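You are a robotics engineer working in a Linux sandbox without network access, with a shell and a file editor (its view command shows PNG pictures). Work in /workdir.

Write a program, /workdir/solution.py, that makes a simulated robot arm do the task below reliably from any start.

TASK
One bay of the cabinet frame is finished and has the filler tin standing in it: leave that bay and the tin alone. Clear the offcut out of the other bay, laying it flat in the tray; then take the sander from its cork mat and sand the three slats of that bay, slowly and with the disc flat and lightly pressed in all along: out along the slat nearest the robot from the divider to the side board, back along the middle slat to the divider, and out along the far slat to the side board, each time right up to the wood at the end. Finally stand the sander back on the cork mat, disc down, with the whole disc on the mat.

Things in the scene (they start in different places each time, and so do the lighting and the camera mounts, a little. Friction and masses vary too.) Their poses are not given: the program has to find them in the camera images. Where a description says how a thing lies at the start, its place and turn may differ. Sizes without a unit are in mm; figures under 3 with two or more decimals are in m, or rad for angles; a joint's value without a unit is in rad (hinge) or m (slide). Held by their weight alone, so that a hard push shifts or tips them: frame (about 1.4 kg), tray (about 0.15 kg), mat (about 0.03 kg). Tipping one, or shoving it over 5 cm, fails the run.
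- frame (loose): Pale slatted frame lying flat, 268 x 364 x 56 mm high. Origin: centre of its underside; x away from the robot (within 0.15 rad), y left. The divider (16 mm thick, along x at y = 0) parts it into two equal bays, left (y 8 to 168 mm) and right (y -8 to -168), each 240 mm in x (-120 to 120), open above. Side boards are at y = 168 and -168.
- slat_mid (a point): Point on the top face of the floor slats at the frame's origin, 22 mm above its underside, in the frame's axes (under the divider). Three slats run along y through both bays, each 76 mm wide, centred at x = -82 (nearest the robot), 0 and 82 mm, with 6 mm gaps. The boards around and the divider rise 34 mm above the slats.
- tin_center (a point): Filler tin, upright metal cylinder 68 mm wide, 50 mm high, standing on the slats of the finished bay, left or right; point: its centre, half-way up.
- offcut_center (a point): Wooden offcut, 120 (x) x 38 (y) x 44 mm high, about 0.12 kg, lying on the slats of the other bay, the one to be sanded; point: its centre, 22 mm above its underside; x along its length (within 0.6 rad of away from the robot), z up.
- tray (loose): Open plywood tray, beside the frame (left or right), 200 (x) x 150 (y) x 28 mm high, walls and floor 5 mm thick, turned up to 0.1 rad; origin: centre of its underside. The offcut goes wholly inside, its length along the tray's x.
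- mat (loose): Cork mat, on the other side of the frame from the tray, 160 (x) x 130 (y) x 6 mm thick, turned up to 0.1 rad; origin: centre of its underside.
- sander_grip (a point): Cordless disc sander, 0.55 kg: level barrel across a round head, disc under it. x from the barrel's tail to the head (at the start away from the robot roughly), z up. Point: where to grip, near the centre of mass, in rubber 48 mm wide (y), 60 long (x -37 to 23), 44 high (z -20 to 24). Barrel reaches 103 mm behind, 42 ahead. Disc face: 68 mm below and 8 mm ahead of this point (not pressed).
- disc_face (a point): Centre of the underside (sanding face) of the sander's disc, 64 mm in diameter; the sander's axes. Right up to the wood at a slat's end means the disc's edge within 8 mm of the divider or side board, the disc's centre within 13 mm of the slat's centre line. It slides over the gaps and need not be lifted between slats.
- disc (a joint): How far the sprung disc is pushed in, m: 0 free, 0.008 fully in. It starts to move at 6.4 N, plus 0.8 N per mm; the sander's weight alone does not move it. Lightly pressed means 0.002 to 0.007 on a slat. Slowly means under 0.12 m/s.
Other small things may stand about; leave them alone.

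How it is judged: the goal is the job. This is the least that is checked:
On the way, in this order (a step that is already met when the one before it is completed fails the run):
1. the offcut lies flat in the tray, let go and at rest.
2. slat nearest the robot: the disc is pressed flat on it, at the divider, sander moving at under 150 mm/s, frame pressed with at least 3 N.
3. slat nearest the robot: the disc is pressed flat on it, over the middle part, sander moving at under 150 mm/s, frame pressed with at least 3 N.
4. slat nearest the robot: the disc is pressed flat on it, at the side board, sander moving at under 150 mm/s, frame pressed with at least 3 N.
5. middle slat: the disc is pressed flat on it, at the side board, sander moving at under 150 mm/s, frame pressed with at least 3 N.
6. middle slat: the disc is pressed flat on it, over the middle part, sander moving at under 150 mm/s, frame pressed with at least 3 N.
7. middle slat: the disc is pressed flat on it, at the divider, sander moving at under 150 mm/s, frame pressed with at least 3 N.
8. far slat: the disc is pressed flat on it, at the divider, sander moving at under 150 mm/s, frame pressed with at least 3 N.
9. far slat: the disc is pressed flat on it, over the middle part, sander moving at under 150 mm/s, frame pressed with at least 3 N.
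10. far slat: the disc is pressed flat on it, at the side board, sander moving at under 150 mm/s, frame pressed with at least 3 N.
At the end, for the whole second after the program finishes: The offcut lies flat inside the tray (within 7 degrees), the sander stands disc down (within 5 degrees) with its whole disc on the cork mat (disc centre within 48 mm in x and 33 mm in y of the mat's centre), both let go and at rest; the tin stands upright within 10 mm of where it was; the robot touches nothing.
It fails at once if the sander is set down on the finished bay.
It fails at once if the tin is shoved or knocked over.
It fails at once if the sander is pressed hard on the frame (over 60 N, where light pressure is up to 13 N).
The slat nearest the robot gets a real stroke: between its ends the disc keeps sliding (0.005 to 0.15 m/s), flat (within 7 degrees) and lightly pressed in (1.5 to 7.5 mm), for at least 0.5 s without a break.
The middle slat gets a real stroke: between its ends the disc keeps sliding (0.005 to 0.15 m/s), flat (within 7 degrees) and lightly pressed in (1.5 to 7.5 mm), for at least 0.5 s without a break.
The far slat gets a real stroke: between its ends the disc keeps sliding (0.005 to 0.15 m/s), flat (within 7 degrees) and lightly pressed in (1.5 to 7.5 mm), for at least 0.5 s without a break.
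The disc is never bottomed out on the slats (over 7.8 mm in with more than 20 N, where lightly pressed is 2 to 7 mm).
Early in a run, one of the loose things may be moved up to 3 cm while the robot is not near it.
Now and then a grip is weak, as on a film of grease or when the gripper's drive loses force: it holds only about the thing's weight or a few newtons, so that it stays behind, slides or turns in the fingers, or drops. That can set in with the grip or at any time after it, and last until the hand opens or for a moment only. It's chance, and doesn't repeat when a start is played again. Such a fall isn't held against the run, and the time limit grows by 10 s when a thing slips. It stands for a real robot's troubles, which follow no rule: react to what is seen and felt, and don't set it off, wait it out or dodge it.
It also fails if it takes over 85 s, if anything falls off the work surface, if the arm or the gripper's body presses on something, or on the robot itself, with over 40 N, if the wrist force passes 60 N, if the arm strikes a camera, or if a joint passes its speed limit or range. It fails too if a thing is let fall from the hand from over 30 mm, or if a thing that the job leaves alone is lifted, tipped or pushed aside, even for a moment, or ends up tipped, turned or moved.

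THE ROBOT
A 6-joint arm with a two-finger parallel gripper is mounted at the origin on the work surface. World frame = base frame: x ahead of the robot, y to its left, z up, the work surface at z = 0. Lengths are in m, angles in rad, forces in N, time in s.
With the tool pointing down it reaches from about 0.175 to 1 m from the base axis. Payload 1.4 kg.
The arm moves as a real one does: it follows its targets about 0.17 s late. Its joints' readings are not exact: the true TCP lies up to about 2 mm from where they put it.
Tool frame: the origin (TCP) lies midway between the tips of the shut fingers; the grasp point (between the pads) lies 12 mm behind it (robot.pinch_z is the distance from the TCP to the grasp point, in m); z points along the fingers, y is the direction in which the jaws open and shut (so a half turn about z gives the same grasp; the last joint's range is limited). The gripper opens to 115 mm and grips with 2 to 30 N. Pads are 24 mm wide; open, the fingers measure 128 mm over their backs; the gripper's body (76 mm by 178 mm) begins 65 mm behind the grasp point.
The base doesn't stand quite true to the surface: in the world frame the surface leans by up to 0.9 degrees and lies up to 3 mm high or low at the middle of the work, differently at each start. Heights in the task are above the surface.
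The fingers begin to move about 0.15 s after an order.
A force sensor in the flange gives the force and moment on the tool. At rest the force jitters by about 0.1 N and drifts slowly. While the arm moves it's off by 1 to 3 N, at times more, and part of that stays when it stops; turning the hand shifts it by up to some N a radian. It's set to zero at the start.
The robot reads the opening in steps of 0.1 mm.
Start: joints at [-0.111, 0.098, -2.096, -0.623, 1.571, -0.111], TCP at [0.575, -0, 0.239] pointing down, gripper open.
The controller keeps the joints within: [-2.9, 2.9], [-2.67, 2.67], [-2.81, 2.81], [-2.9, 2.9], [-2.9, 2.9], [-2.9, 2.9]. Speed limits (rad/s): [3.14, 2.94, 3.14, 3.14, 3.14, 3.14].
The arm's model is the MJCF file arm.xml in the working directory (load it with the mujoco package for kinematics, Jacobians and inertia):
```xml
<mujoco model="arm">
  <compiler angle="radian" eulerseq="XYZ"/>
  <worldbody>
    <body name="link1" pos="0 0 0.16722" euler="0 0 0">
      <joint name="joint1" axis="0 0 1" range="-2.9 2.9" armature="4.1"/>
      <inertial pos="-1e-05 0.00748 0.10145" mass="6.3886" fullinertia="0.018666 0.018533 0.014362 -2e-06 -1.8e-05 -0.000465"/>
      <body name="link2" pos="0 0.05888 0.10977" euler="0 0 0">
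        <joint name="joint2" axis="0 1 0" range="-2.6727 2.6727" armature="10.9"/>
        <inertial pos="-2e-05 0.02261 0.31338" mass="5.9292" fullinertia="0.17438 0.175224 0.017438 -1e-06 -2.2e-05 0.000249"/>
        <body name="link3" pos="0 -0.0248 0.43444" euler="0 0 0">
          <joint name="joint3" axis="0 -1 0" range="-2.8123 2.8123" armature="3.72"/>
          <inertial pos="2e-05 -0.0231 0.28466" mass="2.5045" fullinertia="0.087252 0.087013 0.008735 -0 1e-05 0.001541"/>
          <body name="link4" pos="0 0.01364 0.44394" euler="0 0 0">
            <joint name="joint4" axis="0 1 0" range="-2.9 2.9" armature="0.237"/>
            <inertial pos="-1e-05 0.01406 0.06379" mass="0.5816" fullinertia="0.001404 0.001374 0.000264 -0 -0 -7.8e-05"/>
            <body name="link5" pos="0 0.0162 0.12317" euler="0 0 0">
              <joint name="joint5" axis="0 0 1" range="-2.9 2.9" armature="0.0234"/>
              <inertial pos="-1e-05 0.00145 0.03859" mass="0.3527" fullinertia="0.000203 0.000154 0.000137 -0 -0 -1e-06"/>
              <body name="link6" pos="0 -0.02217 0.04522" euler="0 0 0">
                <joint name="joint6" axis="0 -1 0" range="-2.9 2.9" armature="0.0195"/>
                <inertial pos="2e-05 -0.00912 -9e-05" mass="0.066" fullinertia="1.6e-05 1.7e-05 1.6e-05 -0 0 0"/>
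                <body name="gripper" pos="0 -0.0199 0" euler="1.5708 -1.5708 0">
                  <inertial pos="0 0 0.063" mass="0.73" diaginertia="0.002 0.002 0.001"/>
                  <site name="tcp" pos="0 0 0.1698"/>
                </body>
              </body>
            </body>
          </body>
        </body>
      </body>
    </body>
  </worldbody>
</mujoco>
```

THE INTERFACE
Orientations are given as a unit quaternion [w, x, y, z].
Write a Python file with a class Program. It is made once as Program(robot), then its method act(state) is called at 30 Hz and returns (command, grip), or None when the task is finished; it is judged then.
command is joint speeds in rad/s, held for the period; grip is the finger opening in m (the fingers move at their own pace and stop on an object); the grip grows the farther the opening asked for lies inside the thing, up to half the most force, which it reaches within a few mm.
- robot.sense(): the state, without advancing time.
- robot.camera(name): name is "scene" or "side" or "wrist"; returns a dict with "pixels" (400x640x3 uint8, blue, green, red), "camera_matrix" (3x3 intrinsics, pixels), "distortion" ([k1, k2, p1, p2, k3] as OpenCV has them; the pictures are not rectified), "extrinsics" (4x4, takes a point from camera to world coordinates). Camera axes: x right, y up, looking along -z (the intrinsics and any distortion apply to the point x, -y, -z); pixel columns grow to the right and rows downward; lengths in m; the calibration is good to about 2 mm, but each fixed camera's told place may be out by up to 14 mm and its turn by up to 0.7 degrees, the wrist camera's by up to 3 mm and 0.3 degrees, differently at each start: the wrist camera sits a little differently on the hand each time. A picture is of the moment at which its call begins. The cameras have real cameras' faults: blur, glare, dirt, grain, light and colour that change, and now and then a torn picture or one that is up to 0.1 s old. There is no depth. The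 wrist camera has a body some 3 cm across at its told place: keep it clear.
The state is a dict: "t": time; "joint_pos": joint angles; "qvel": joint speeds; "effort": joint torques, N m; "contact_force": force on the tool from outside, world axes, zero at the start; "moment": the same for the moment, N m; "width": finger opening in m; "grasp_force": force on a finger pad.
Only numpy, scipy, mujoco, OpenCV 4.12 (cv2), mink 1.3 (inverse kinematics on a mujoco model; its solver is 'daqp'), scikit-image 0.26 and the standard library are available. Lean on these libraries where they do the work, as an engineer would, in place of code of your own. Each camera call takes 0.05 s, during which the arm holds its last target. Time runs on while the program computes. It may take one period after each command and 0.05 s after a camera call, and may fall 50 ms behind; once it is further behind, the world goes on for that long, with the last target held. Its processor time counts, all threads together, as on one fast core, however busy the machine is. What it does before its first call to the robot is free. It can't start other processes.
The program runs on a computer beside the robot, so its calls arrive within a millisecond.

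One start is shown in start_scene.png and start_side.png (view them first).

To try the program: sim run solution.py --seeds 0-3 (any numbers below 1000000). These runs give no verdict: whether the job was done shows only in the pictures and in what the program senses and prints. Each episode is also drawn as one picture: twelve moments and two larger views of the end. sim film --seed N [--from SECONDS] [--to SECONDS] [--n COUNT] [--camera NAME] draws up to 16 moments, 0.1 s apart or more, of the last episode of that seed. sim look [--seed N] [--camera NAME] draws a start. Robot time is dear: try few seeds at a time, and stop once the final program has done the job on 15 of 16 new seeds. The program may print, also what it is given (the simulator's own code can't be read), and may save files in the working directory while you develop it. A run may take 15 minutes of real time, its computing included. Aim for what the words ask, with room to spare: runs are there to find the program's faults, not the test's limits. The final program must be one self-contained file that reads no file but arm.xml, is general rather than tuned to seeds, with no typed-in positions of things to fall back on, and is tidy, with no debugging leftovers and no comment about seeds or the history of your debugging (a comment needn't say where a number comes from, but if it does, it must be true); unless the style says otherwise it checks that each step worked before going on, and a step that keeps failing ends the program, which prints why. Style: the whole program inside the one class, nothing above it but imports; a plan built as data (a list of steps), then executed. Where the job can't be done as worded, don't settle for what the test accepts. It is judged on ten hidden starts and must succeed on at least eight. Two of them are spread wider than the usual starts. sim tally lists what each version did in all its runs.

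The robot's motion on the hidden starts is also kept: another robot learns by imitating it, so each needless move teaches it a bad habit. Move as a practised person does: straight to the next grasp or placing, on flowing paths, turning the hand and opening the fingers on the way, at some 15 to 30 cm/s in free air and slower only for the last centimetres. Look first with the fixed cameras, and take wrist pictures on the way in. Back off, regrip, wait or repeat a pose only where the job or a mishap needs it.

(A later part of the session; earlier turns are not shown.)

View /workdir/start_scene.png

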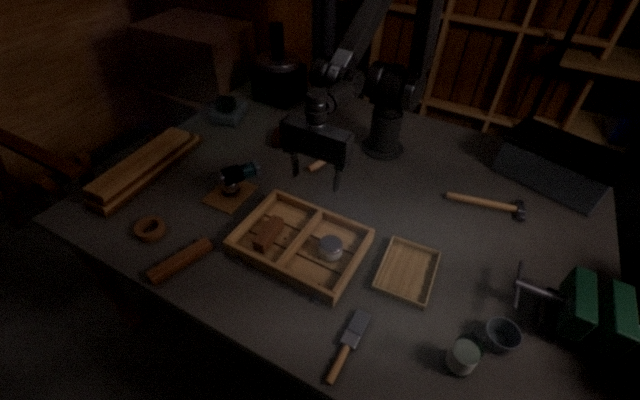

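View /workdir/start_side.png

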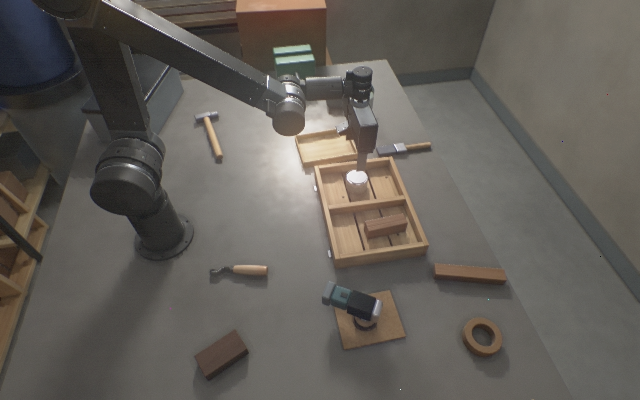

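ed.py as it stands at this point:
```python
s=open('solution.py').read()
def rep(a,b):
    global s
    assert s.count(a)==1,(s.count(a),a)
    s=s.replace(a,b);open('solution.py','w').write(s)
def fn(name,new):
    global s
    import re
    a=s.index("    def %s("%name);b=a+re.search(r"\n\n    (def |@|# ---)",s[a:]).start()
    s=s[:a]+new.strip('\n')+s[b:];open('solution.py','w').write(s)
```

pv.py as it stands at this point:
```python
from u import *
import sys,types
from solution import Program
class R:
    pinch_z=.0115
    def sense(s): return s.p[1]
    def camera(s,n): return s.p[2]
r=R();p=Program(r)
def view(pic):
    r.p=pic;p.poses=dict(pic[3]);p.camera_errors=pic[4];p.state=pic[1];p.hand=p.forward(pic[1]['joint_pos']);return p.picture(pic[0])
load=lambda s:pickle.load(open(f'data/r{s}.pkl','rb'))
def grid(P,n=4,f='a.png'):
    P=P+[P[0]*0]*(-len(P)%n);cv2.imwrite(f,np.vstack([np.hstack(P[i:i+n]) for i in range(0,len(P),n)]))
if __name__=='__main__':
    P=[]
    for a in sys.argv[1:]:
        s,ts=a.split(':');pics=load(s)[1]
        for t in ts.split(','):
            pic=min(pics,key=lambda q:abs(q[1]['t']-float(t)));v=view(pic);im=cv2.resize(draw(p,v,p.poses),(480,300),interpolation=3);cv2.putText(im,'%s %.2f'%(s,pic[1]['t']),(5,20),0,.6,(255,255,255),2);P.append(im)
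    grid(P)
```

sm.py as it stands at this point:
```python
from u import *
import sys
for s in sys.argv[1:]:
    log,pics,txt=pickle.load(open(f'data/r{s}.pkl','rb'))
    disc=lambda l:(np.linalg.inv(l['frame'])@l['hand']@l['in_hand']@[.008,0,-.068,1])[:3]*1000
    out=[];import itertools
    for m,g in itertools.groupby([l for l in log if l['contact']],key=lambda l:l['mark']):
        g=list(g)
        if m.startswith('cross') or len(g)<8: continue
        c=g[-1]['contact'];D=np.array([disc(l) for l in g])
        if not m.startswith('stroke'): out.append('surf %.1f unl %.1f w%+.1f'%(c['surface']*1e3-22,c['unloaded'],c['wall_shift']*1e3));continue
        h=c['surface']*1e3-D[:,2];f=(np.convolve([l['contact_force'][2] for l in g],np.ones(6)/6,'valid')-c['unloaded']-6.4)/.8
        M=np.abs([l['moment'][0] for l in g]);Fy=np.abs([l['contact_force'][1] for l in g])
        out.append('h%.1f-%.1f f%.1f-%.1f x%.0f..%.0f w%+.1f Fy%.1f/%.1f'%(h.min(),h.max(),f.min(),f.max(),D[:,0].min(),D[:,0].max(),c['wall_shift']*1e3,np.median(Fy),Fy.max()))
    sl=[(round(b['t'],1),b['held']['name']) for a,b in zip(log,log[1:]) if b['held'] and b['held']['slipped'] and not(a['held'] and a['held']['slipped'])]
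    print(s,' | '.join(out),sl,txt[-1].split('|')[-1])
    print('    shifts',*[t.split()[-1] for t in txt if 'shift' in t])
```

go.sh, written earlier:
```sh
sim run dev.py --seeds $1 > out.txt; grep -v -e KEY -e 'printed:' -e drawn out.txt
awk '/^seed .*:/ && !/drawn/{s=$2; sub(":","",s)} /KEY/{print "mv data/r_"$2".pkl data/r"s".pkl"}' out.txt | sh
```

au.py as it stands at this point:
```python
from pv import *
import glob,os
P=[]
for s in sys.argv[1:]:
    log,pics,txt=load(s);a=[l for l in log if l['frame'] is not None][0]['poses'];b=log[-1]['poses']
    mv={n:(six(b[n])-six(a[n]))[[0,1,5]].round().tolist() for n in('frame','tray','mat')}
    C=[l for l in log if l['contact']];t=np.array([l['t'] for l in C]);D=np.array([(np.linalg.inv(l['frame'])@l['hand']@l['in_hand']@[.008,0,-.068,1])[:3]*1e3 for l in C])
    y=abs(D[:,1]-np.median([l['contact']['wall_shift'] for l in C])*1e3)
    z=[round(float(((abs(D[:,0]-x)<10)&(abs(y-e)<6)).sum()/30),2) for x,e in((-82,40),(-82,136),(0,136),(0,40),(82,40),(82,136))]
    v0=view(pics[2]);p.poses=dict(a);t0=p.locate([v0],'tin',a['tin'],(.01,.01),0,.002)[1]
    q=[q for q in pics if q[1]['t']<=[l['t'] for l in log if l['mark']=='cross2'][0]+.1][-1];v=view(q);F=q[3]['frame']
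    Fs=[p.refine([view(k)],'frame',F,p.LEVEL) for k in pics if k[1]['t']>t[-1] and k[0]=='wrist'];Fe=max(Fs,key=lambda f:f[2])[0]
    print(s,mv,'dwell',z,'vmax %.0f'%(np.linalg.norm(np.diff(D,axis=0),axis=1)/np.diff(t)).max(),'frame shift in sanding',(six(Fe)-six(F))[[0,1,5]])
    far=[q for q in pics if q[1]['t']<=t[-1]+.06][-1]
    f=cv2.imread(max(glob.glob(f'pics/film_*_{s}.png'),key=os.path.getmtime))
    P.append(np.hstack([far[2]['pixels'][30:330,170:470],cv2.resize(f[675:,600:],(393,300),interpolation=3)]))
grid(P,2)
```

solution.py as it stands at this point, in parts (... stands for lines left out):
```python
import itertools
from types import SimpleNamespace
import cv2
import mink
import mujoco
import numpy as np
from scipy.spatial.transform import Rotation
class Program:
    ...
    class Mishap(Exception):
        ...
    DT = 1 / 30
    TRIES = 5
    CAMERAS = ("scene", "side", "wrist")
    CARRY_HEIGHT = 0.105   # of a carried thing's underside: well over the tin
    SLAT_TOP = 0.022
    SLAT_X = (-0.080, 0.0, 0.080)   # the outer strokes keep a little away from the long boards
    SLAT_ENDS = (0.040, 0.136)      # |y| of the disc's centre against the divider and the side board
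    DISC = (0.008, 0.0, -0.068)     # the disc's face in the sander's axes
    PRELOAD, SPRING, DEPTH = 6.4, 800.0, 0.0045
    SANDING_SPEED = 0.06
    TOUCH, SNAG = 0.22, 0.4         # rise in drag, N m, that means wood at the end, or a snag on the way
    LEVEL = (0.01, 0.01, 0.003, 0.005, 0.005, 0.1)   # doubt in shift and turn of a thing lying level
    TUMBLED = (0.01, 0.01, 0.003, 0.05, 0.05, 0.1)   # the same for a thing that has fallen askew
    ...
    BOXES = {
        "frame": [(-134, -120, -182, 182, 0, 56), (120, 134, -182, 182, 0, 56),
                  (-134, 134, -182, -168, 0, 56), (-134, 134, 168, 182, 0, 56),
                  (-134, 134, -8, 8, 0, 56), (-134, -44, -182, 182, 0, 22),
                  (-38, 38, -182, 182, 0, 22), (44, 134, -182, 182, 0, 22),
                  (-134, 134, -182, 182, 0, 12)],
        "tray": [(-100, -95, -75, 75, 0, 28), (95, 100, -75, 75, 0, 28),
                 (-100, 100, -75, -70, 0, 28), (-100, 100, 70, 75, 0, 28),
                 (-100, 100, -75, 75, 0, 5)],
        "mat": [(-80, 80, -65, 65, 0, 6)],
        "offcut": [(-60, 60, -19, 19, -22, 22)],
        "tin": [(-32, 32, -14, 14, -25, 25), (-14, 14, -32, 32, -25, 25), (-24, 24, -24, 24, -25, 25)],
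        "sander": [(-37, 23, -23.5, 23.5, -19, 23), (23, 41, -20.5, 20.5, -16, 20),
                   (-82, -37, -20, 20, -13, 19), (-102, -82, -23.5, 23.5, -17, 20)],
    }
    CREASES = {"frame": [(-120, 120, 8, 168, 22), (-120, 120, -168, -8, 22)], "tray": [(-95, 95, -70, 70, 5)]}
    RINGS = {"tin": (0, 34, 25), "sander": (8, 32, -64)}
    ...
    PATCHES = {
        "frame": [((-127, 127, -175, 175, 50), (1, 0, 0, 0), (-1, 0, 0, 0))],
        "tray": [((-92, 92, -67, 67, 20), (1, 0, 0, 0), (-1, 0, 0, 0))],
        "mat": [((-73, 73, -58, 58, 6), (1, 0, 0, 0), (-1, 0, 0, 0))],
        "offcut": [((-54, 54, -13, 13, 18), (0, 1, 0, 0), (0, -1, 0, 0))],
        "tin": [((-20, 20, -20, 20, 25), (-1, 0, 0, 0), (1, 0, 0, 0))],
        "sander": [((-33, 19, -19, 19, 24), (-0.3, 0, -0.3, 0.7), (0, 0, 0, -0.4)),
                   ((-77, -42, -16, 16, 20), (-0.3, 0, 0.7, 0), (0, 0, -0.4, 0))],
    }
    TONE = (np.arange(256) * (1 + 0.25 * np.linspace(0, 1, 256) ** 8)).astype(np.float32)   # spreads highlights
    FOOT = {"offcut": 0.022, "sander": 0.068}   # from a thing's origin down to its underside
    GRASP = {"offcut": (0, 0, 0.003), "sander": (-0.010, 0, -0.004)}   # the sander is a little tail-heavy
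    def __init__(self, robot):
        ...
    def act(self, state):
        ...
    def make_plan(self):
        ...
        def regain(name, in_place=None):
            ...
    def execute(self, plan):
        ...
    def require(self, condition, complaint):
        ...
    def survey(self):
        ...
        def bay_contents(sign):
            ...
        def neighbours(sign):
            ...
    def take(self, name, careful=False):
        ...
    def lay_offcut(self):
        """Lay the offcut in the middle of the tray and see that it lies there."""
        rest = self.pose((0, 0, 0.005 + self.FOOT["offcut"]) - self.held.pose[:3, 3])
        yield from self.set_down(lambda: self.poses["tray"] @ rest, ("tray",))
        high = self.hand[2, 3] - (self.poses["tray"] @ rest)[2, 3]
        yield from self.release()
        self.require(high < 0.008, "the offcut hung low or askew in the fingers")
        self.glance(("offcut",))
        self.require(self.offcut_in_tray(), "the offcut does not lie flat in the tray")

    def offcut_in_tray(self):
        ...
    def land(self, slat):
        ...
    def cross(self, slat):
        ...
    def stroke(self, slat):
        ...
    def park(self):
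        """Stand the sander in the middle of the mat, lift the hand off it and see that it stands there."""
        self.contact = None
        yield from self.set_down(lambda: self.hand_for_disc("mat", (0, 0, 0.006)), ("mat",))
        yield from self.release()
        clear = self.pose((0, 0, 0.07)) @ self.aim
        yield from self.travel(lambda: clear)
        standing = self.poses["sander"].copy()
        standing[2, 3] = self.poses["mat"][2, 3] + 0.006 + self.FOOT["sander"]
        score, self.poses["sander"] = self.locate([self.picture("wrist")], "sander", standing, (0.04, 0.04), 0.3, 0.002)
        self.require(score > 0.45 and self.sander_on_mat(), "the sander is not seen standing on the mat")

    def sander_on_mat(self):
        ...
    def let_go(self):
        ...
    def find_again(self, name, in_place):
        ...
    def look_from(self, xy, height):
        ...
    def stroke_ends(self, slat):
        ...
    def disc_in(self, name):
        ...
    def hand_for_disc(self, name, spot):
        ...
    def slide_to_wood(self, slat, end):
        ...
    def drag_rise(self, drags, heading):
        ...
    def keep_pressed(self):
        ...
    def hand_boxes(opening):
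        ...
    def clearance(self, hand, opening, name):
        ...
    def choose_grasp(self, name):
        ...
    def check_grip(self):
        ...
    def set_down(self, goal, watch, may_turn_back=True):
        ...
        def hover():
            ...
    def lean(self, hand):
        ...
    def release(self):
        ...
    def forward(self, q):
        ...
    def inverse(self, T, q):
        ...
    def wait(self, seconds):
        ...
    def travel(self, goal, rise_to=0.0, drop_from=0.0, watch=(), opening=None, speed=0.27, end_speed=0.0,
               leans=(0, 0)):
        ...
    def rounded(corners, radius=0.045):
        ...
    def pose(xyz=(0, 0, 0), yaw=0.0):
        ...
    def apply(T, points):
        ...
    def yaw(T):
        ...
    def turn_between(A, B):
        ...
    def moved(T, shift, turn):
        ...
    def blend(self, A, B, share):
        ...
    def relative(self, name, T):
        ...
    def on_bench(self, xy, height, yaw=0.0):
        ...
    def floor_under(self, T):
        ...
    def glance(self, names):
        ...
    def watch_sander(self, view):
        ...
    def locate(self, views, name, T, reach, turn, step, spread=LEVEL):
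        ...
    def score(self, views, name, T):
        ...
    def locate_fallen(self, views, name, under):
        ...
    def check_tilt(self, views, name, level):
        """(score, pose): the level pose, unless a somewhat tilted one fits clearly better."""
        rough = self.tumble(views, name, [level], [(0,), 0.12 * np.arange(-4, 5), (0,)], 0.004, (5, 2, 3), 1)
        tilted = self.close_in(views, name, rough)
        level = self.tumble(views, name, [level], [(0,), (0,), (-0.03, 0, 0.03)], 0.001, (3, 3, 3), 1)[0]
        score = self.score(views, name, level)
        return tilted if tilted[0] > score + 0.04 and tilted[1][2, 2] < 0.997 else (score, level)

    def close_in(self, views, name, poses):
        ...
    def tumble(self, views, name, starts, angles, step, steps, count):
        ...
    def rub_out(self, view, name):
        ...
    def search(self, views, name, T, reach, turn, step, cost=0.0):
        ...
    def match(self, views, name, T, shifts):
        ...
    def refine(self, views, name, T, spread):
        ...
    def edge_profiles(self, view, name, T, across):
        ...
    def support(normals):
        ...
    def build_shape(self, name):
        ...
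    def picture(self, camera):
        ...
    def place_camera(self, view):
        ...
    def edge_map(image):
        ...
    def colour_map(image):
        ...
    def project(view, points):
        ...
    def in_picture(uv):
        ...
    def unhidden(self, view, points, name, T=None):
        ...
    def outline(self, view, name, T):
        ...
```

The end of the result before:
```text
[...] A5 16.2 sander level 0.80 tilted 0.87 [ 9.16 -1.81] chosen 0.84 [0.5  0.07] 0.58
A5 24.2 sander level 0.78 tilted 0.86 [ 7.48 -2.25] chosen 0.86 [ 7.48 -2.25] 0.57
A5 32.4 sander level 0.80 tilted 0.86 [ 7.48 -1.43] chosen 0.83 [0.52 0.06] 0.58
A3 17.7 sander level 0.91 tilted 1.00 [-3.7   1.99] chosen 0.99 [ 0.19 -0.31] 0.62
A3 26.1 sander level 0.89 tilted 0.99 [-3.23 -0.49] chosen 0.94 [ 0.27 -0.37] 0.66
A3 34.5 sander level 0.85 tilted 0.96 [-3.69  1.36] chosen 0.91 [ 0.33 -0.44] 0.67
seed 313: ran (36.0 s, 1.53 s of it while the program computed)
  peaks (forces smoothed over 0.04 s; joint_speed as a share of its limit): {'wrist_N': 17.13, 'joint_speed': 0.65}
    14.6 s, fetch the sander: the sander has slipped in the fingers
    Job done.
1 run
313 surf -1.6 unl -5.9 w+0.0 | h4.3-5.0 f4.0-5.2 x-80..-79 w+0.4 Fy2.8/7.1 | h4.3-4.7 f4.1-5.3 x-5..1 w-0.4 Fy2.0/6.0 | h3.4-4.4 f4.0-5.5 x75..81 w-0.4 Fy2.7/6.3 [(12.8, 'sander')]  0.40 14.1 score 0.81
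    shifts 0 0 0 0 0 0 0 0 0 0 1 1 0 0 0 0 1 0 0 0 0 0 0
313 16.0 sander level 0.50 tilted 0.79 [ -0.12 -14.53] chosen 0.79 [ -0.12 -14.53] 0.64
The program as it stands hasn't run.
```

```bash
cd /workdir; python3 - <<'E'
from ed import *
rep("tilted[0] > score + 0.04","tilted[0] > score + 0.12")
rep('''("mat",))
        yield from self.release()
''','''("mat",))
        slipped = self.held.slipped
        yield from self.release()
        self.require(not slipped, "the sander had slipped in the fingers and may not stand level")
''')
E
python3 - <<'E'
from pv import *
import itertools
for s in list(range(100,108))+[313,0,1,6,7,8,9,10]:
    o=[]
    for m,g in itertools.groupby([l for l in load(s)[0] if l['contact']],key=lambda l:l['mark']):
        g=list(g);D=np.array([(np.linalg.inv(l['frame'])@l['hand']@l['in_hand']@[.008,0,-.068,1])[:3] for l in g]);k=int(m[-1]);d=[]
        if m[:5]=='cross': h=(1,0,0);ok=D[:,0]>p.SLAT_X[k-1]+.01
        else: w=np.sign(D[-1,1]-D[0,1]);h=(0,w,0);ok=(w*(D[:,1]-D[0,1])>.002)&(w*(D[-1,1]-D[:,1])>.002)
        p.poses={'frame':g[0]['frame']};r_=[0]
        for l,k_ in zip(g,ok):
            if k_: p.state=l;r_.append(p.drag_rise(d,h))
        o.append('%.2f/%.2f'%(max(r_),np.median(d)))
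    print(s,*o)
E
awk 'length>120{print FNR}' solution.py; cat solution.py devtail.py > dev.py; sh go.sh 30-31; python3 sm.py 30 31; python3 au.py 30 31;  sim run solution.py --seeds 400-407 | grep -v -e printed -e drawn | sed 's/(forces smoothed.*limit)//'; sim tally | tail -3
```

```text
100 0.04/0.55 0.03/0.41 0.01/0.53 0.04/0.64 0.02/0.49 0.03/0.41
101 0.06/0.36 0.02/0.35 0.02/0.44 0.01/0.35 0.04/0.46 0.02/0.37
102 0.03/0.46 0.01/0.40 0.02/0.46 0.04/0.50 0.01/0.41 0.01/0.36
103 0.07/0.62 0.02/0.49 0.03/0.55 0.03/0.75 0.05/0.57 0.04/0.50
104 0.01/0.35 0.03/0.59 0.01/0.46 0.01/0.35 0.02/0.47 0.03/0.58
105 0.03/0.35 0.02/0.46 0.03/0.43 0.02/0.34 0.01/0.47 0.04/0.45
106 0.02/0.44 0.02/0.42 0.01/0.74 0.02/0.46 0.03/0.77 0.01/0.42
107 0.04/0.51 0.04/0.30 0.03/0.45 0.02/0.57 0.03/0.41 0.02/0.30
313 0.07/0.46 0.02/0.36 0.04/0.62 0.02/0.55 0.04/0.65 0.02/0.36
0 0.02/0.34 0.03/0.54 0.02/0.47 0.02/0.35 0.02/0.49 0.05/0.55
1 0.02/0.44 0.02/0.61 0.02/0.52 0.02/0.46 0.01/0.56 0.03/0.58
6 0.06/0.63 0.02/0.48 0.02/0.53 0.06/0.70 0.05/0.48 0.05/0.49
7 0.03/0.43 0.03/0.47 0.01/0.75 0.05/0.47 0.02/0.55 0.02/0.59 0.04/0.52
8 0.04/0.44 0.02/0.43 0.00/0.59 0.01/0.48 0.01/0.53 0.04/0.50
9 0.02/0.37 0.02/0.56 0.01/0.42 0.01/0.36 0.01/0.41 0.03/0.62
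10 0.01/0.53 0.01/0.37 0.01/0.30 0.02/0.55 0.00/0.28 0.02/0.37
seed 30: ran (29.89 s, 0.78 s of it while the program computed)
  peaks (forces smoothed over 0.04 s; joint_speed as a share of its limit): {'wrist_N': 8.63, 'joint_speed': 0.29}
    Job done.
seed 31: ran (28.89 s, 0.91 s of it while the program computed)
  peaks (forces smoothed over 0.04 s; joint_speed as a share of its limit): {'wrist_N': 8.94, 'joint_speed': 0.28}
    Job done.
2 run
30 surf -2.3 unl -4.8 w+0.1 | h3.8-4.5 f4.0-5.3 x-78..-77 w-0.3 Fy3.1/6.1 | h3.3-4.1 f4.2-5.9 x-4..3 w-0.1 Fy2.5/6.0 | h2.8-3.9 f4.8-6.2 x76..83 w-0.6 Fy3.3/5.5 []  0.45 13.3 score 0.83
    shifts 0 0 0 0 0 0 0 0 0 0 0 0 0 1 0 0 0 0 0
31 surf 0.1 unl -5.3 w+2.6 | h3.9-5.0 f4.1-5.5 x-80..-78 w+2.6 Fy2.4/6.0 | h3.3-4.2 f3.6-5.5 x-4..1 w+2.2 Fy2.0/6.3 | h2.9-4.1 f4.4-5.7 x76..82 w+2.5 Fy2.4/4.6 []  0.41 9.7 score 0.73
    shifts 0 0 0 0 0 0 0 0 0 0 0 0 0 0 0 0 0 0 0
30 {'frame': [0.0, -0.0, 0.0], 'tray': [17.0, -6.0, 1.0], 'mat': [0.0, -2.0, -0.0]} dwell [0.77, 0.87, 0.43, 0.87, 0.47, 0.5] vmax 61 frame shift in sanding [-0.97  0.7   0.35]
31 {'frame': [1.0, 0.0, 0.0], 'tray': [-18.0, 5.0, -1.0], 'mat': [2.0, -1.0, -0.0]} dwell [0.67, 0.77, 0.47, 0.8, 0.47, 0.47] vmax 62 frame shift in sanding [-0.57 -1.    0.07]
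seed 400: ran (29.49 s, 0.78 s of it while the program computed)
  peaks : {'wrist_N': 10.41, 'joint_speed': 0.25}
    Job done.
seed 401: ran (31.51 s, 1.71 s of it while the program computed)
  peaks : {'wrist_N': 7.86, 'joint_speed': 0.37}
    6.0 s, clear the offcut: the offcut does not lie flat in the tray
    Job done.
seed 402: ran (29.67 s, 0.78 s of it while the program computed)
  peaks : {'wrist_N': 7.6, 'joint_speed': 0.25}
    Job done.
seed 403: ran (29.58 s, 0.75 s of it while the program computed)
  peaks : {'wrist_N': 11.7, 'joint_speed': 0.26}
    Job done.
seed 404: ran (28.78 s, 0.83 s of it while the program computed)
  peaks : {'wrist_N': 8.28, 'joint_speed': 0.22}
    Job done.
seed 405: ran (30.1 s, 0.75 s of it while the program computed)
  peaks : {'wrist_N': 9.13, 'joint_speed': 0.27}
    Job done.
seed 406: ran (28.71 s, 0.89 s of it while the program computed)
  peaks : {'wrist_N': 7.81, 'joint_speed': 0.27}
    Job done.
seed 407: ran (30.32 s, 0.75 s of it while the program computed)
  peaks : {'wrist_N': 15.42, 'joint_speed': 0.34}
    Job done.
8 run
version 24, dev.py: 1 runs, on seeds 313; peak wrist force 17 N, highest fall 0 mm, largest shift of a thing to be left alone 0 mm
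version 25, dev.py: 2 runs, on seeds 30-31; peak wrist force 9 N, highest fall 0 mm, largest shift of a thing to be left alone 0 mm
version 26, solution.py as it stands: 8 runs, on seeds 400-407; peak wrist force 15 N, highest fall 0 mm, largest shift of a thing to be left alone 0 mm
```

```bash
cd /workdir; sim run solution.py --seeds 408-415 | grep -v -e printed -e drawn | sed 's/(forces smoothed.*limit)//'; sim tally | tail -1; python3 - <<'E'
from pv import *
import glob
P=[]
for s in range(400,416):
    f=cv2.imread(glob.glob(f'pics/film_*_{s}.png')[0])
    im=cv2.resize(f[675:],(600,229),interpolation=3);cv2.putText(im,str(s),(3,26),0,.55,(0,255,255),2);P.append(im)
grid(P,3)
E
grep -n -i -e seed -e debug -e pickle -e 'open(' solution.py; head -12 solution.py
```

View /workdir/a.png

```text
seed 408: ran (30.51 s, 0.78 s of it while the program computed)
  peaks : {'wrist_N': 8.88, 'joint_speed': 0.22}
    Job done.
seed 409: ran (30.14 s, 0.82 s of it while the program computed)
  peaks : {'wrist_N': 15.42, 'joint_speed': 0.32}
    Job done.
seed 410: ran (29.14 s, 0.91 s of it while the program computed)
  peaks : {'wrist_N': 7.37, 'joint_speed': 0.25}
    Job done.
seed 411: ran (29.15 s, 0.88 s of it while the program computed)
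  peaks : {'wrist_N': 10.49, 'joint_speed': 0.4}
    Job done.
seed 412: ran (30.23 s, 0.95 s of it while the program computed)
  peaks : {'wrist_N': 7.54, 'joint_speed': 0.27}
    Job done.
seed 413: ran (29.85 s, 0.82 s of it while the program computed)
  peaks : {'wrist_N': 10.83, 'joint_speed': 0.27}
    Job done.
seed 414: ran (30.17 s, 0.76 s of it while the program computed)
  peaks : {'wrist_N': 14.9, 'joint_speed': 0.27}
    Job done.
seed 415: ran (29.27 s, 0.79 s of it while the program computed)
  peaks : {'wrist_N': 10.05, 'joint_speed': 0.25}
    Job done.
8 run
version 26, solution.py as it stands: 16 runs, on seeds 400-415; peak wrist force 15 N, highest fall 0 mm, largest shift of a thing to be left alone 0 mm
import itertools
from types import SimpleNamespace

import cv2
import mink
import mujoco
import numpy as np
from scipy.spatial.transform import Rotation


class Program:
    """Clears the offcut out of the unfinished bay, sands its three slats and parks the sander.
```

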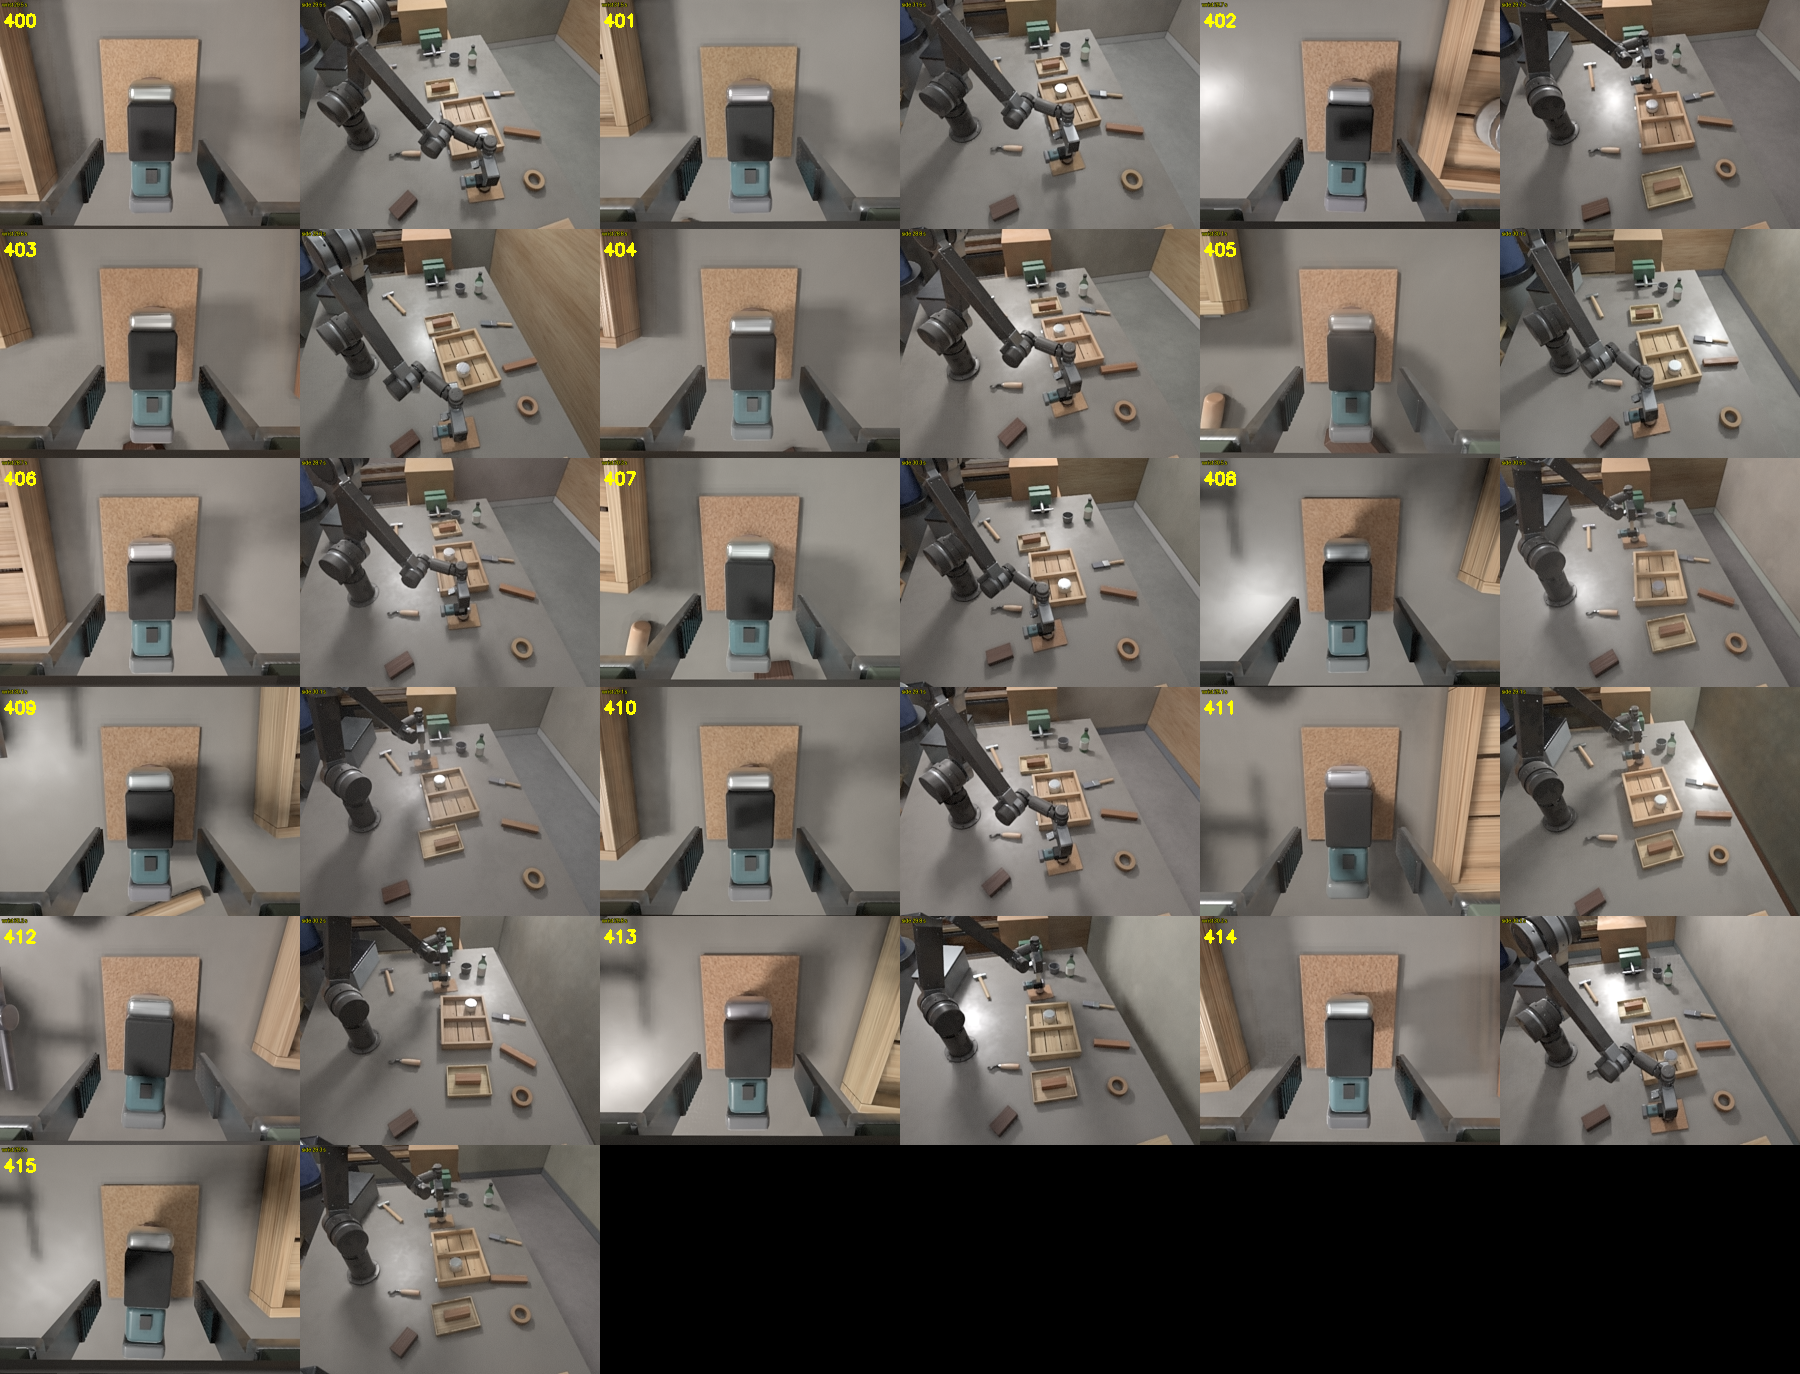

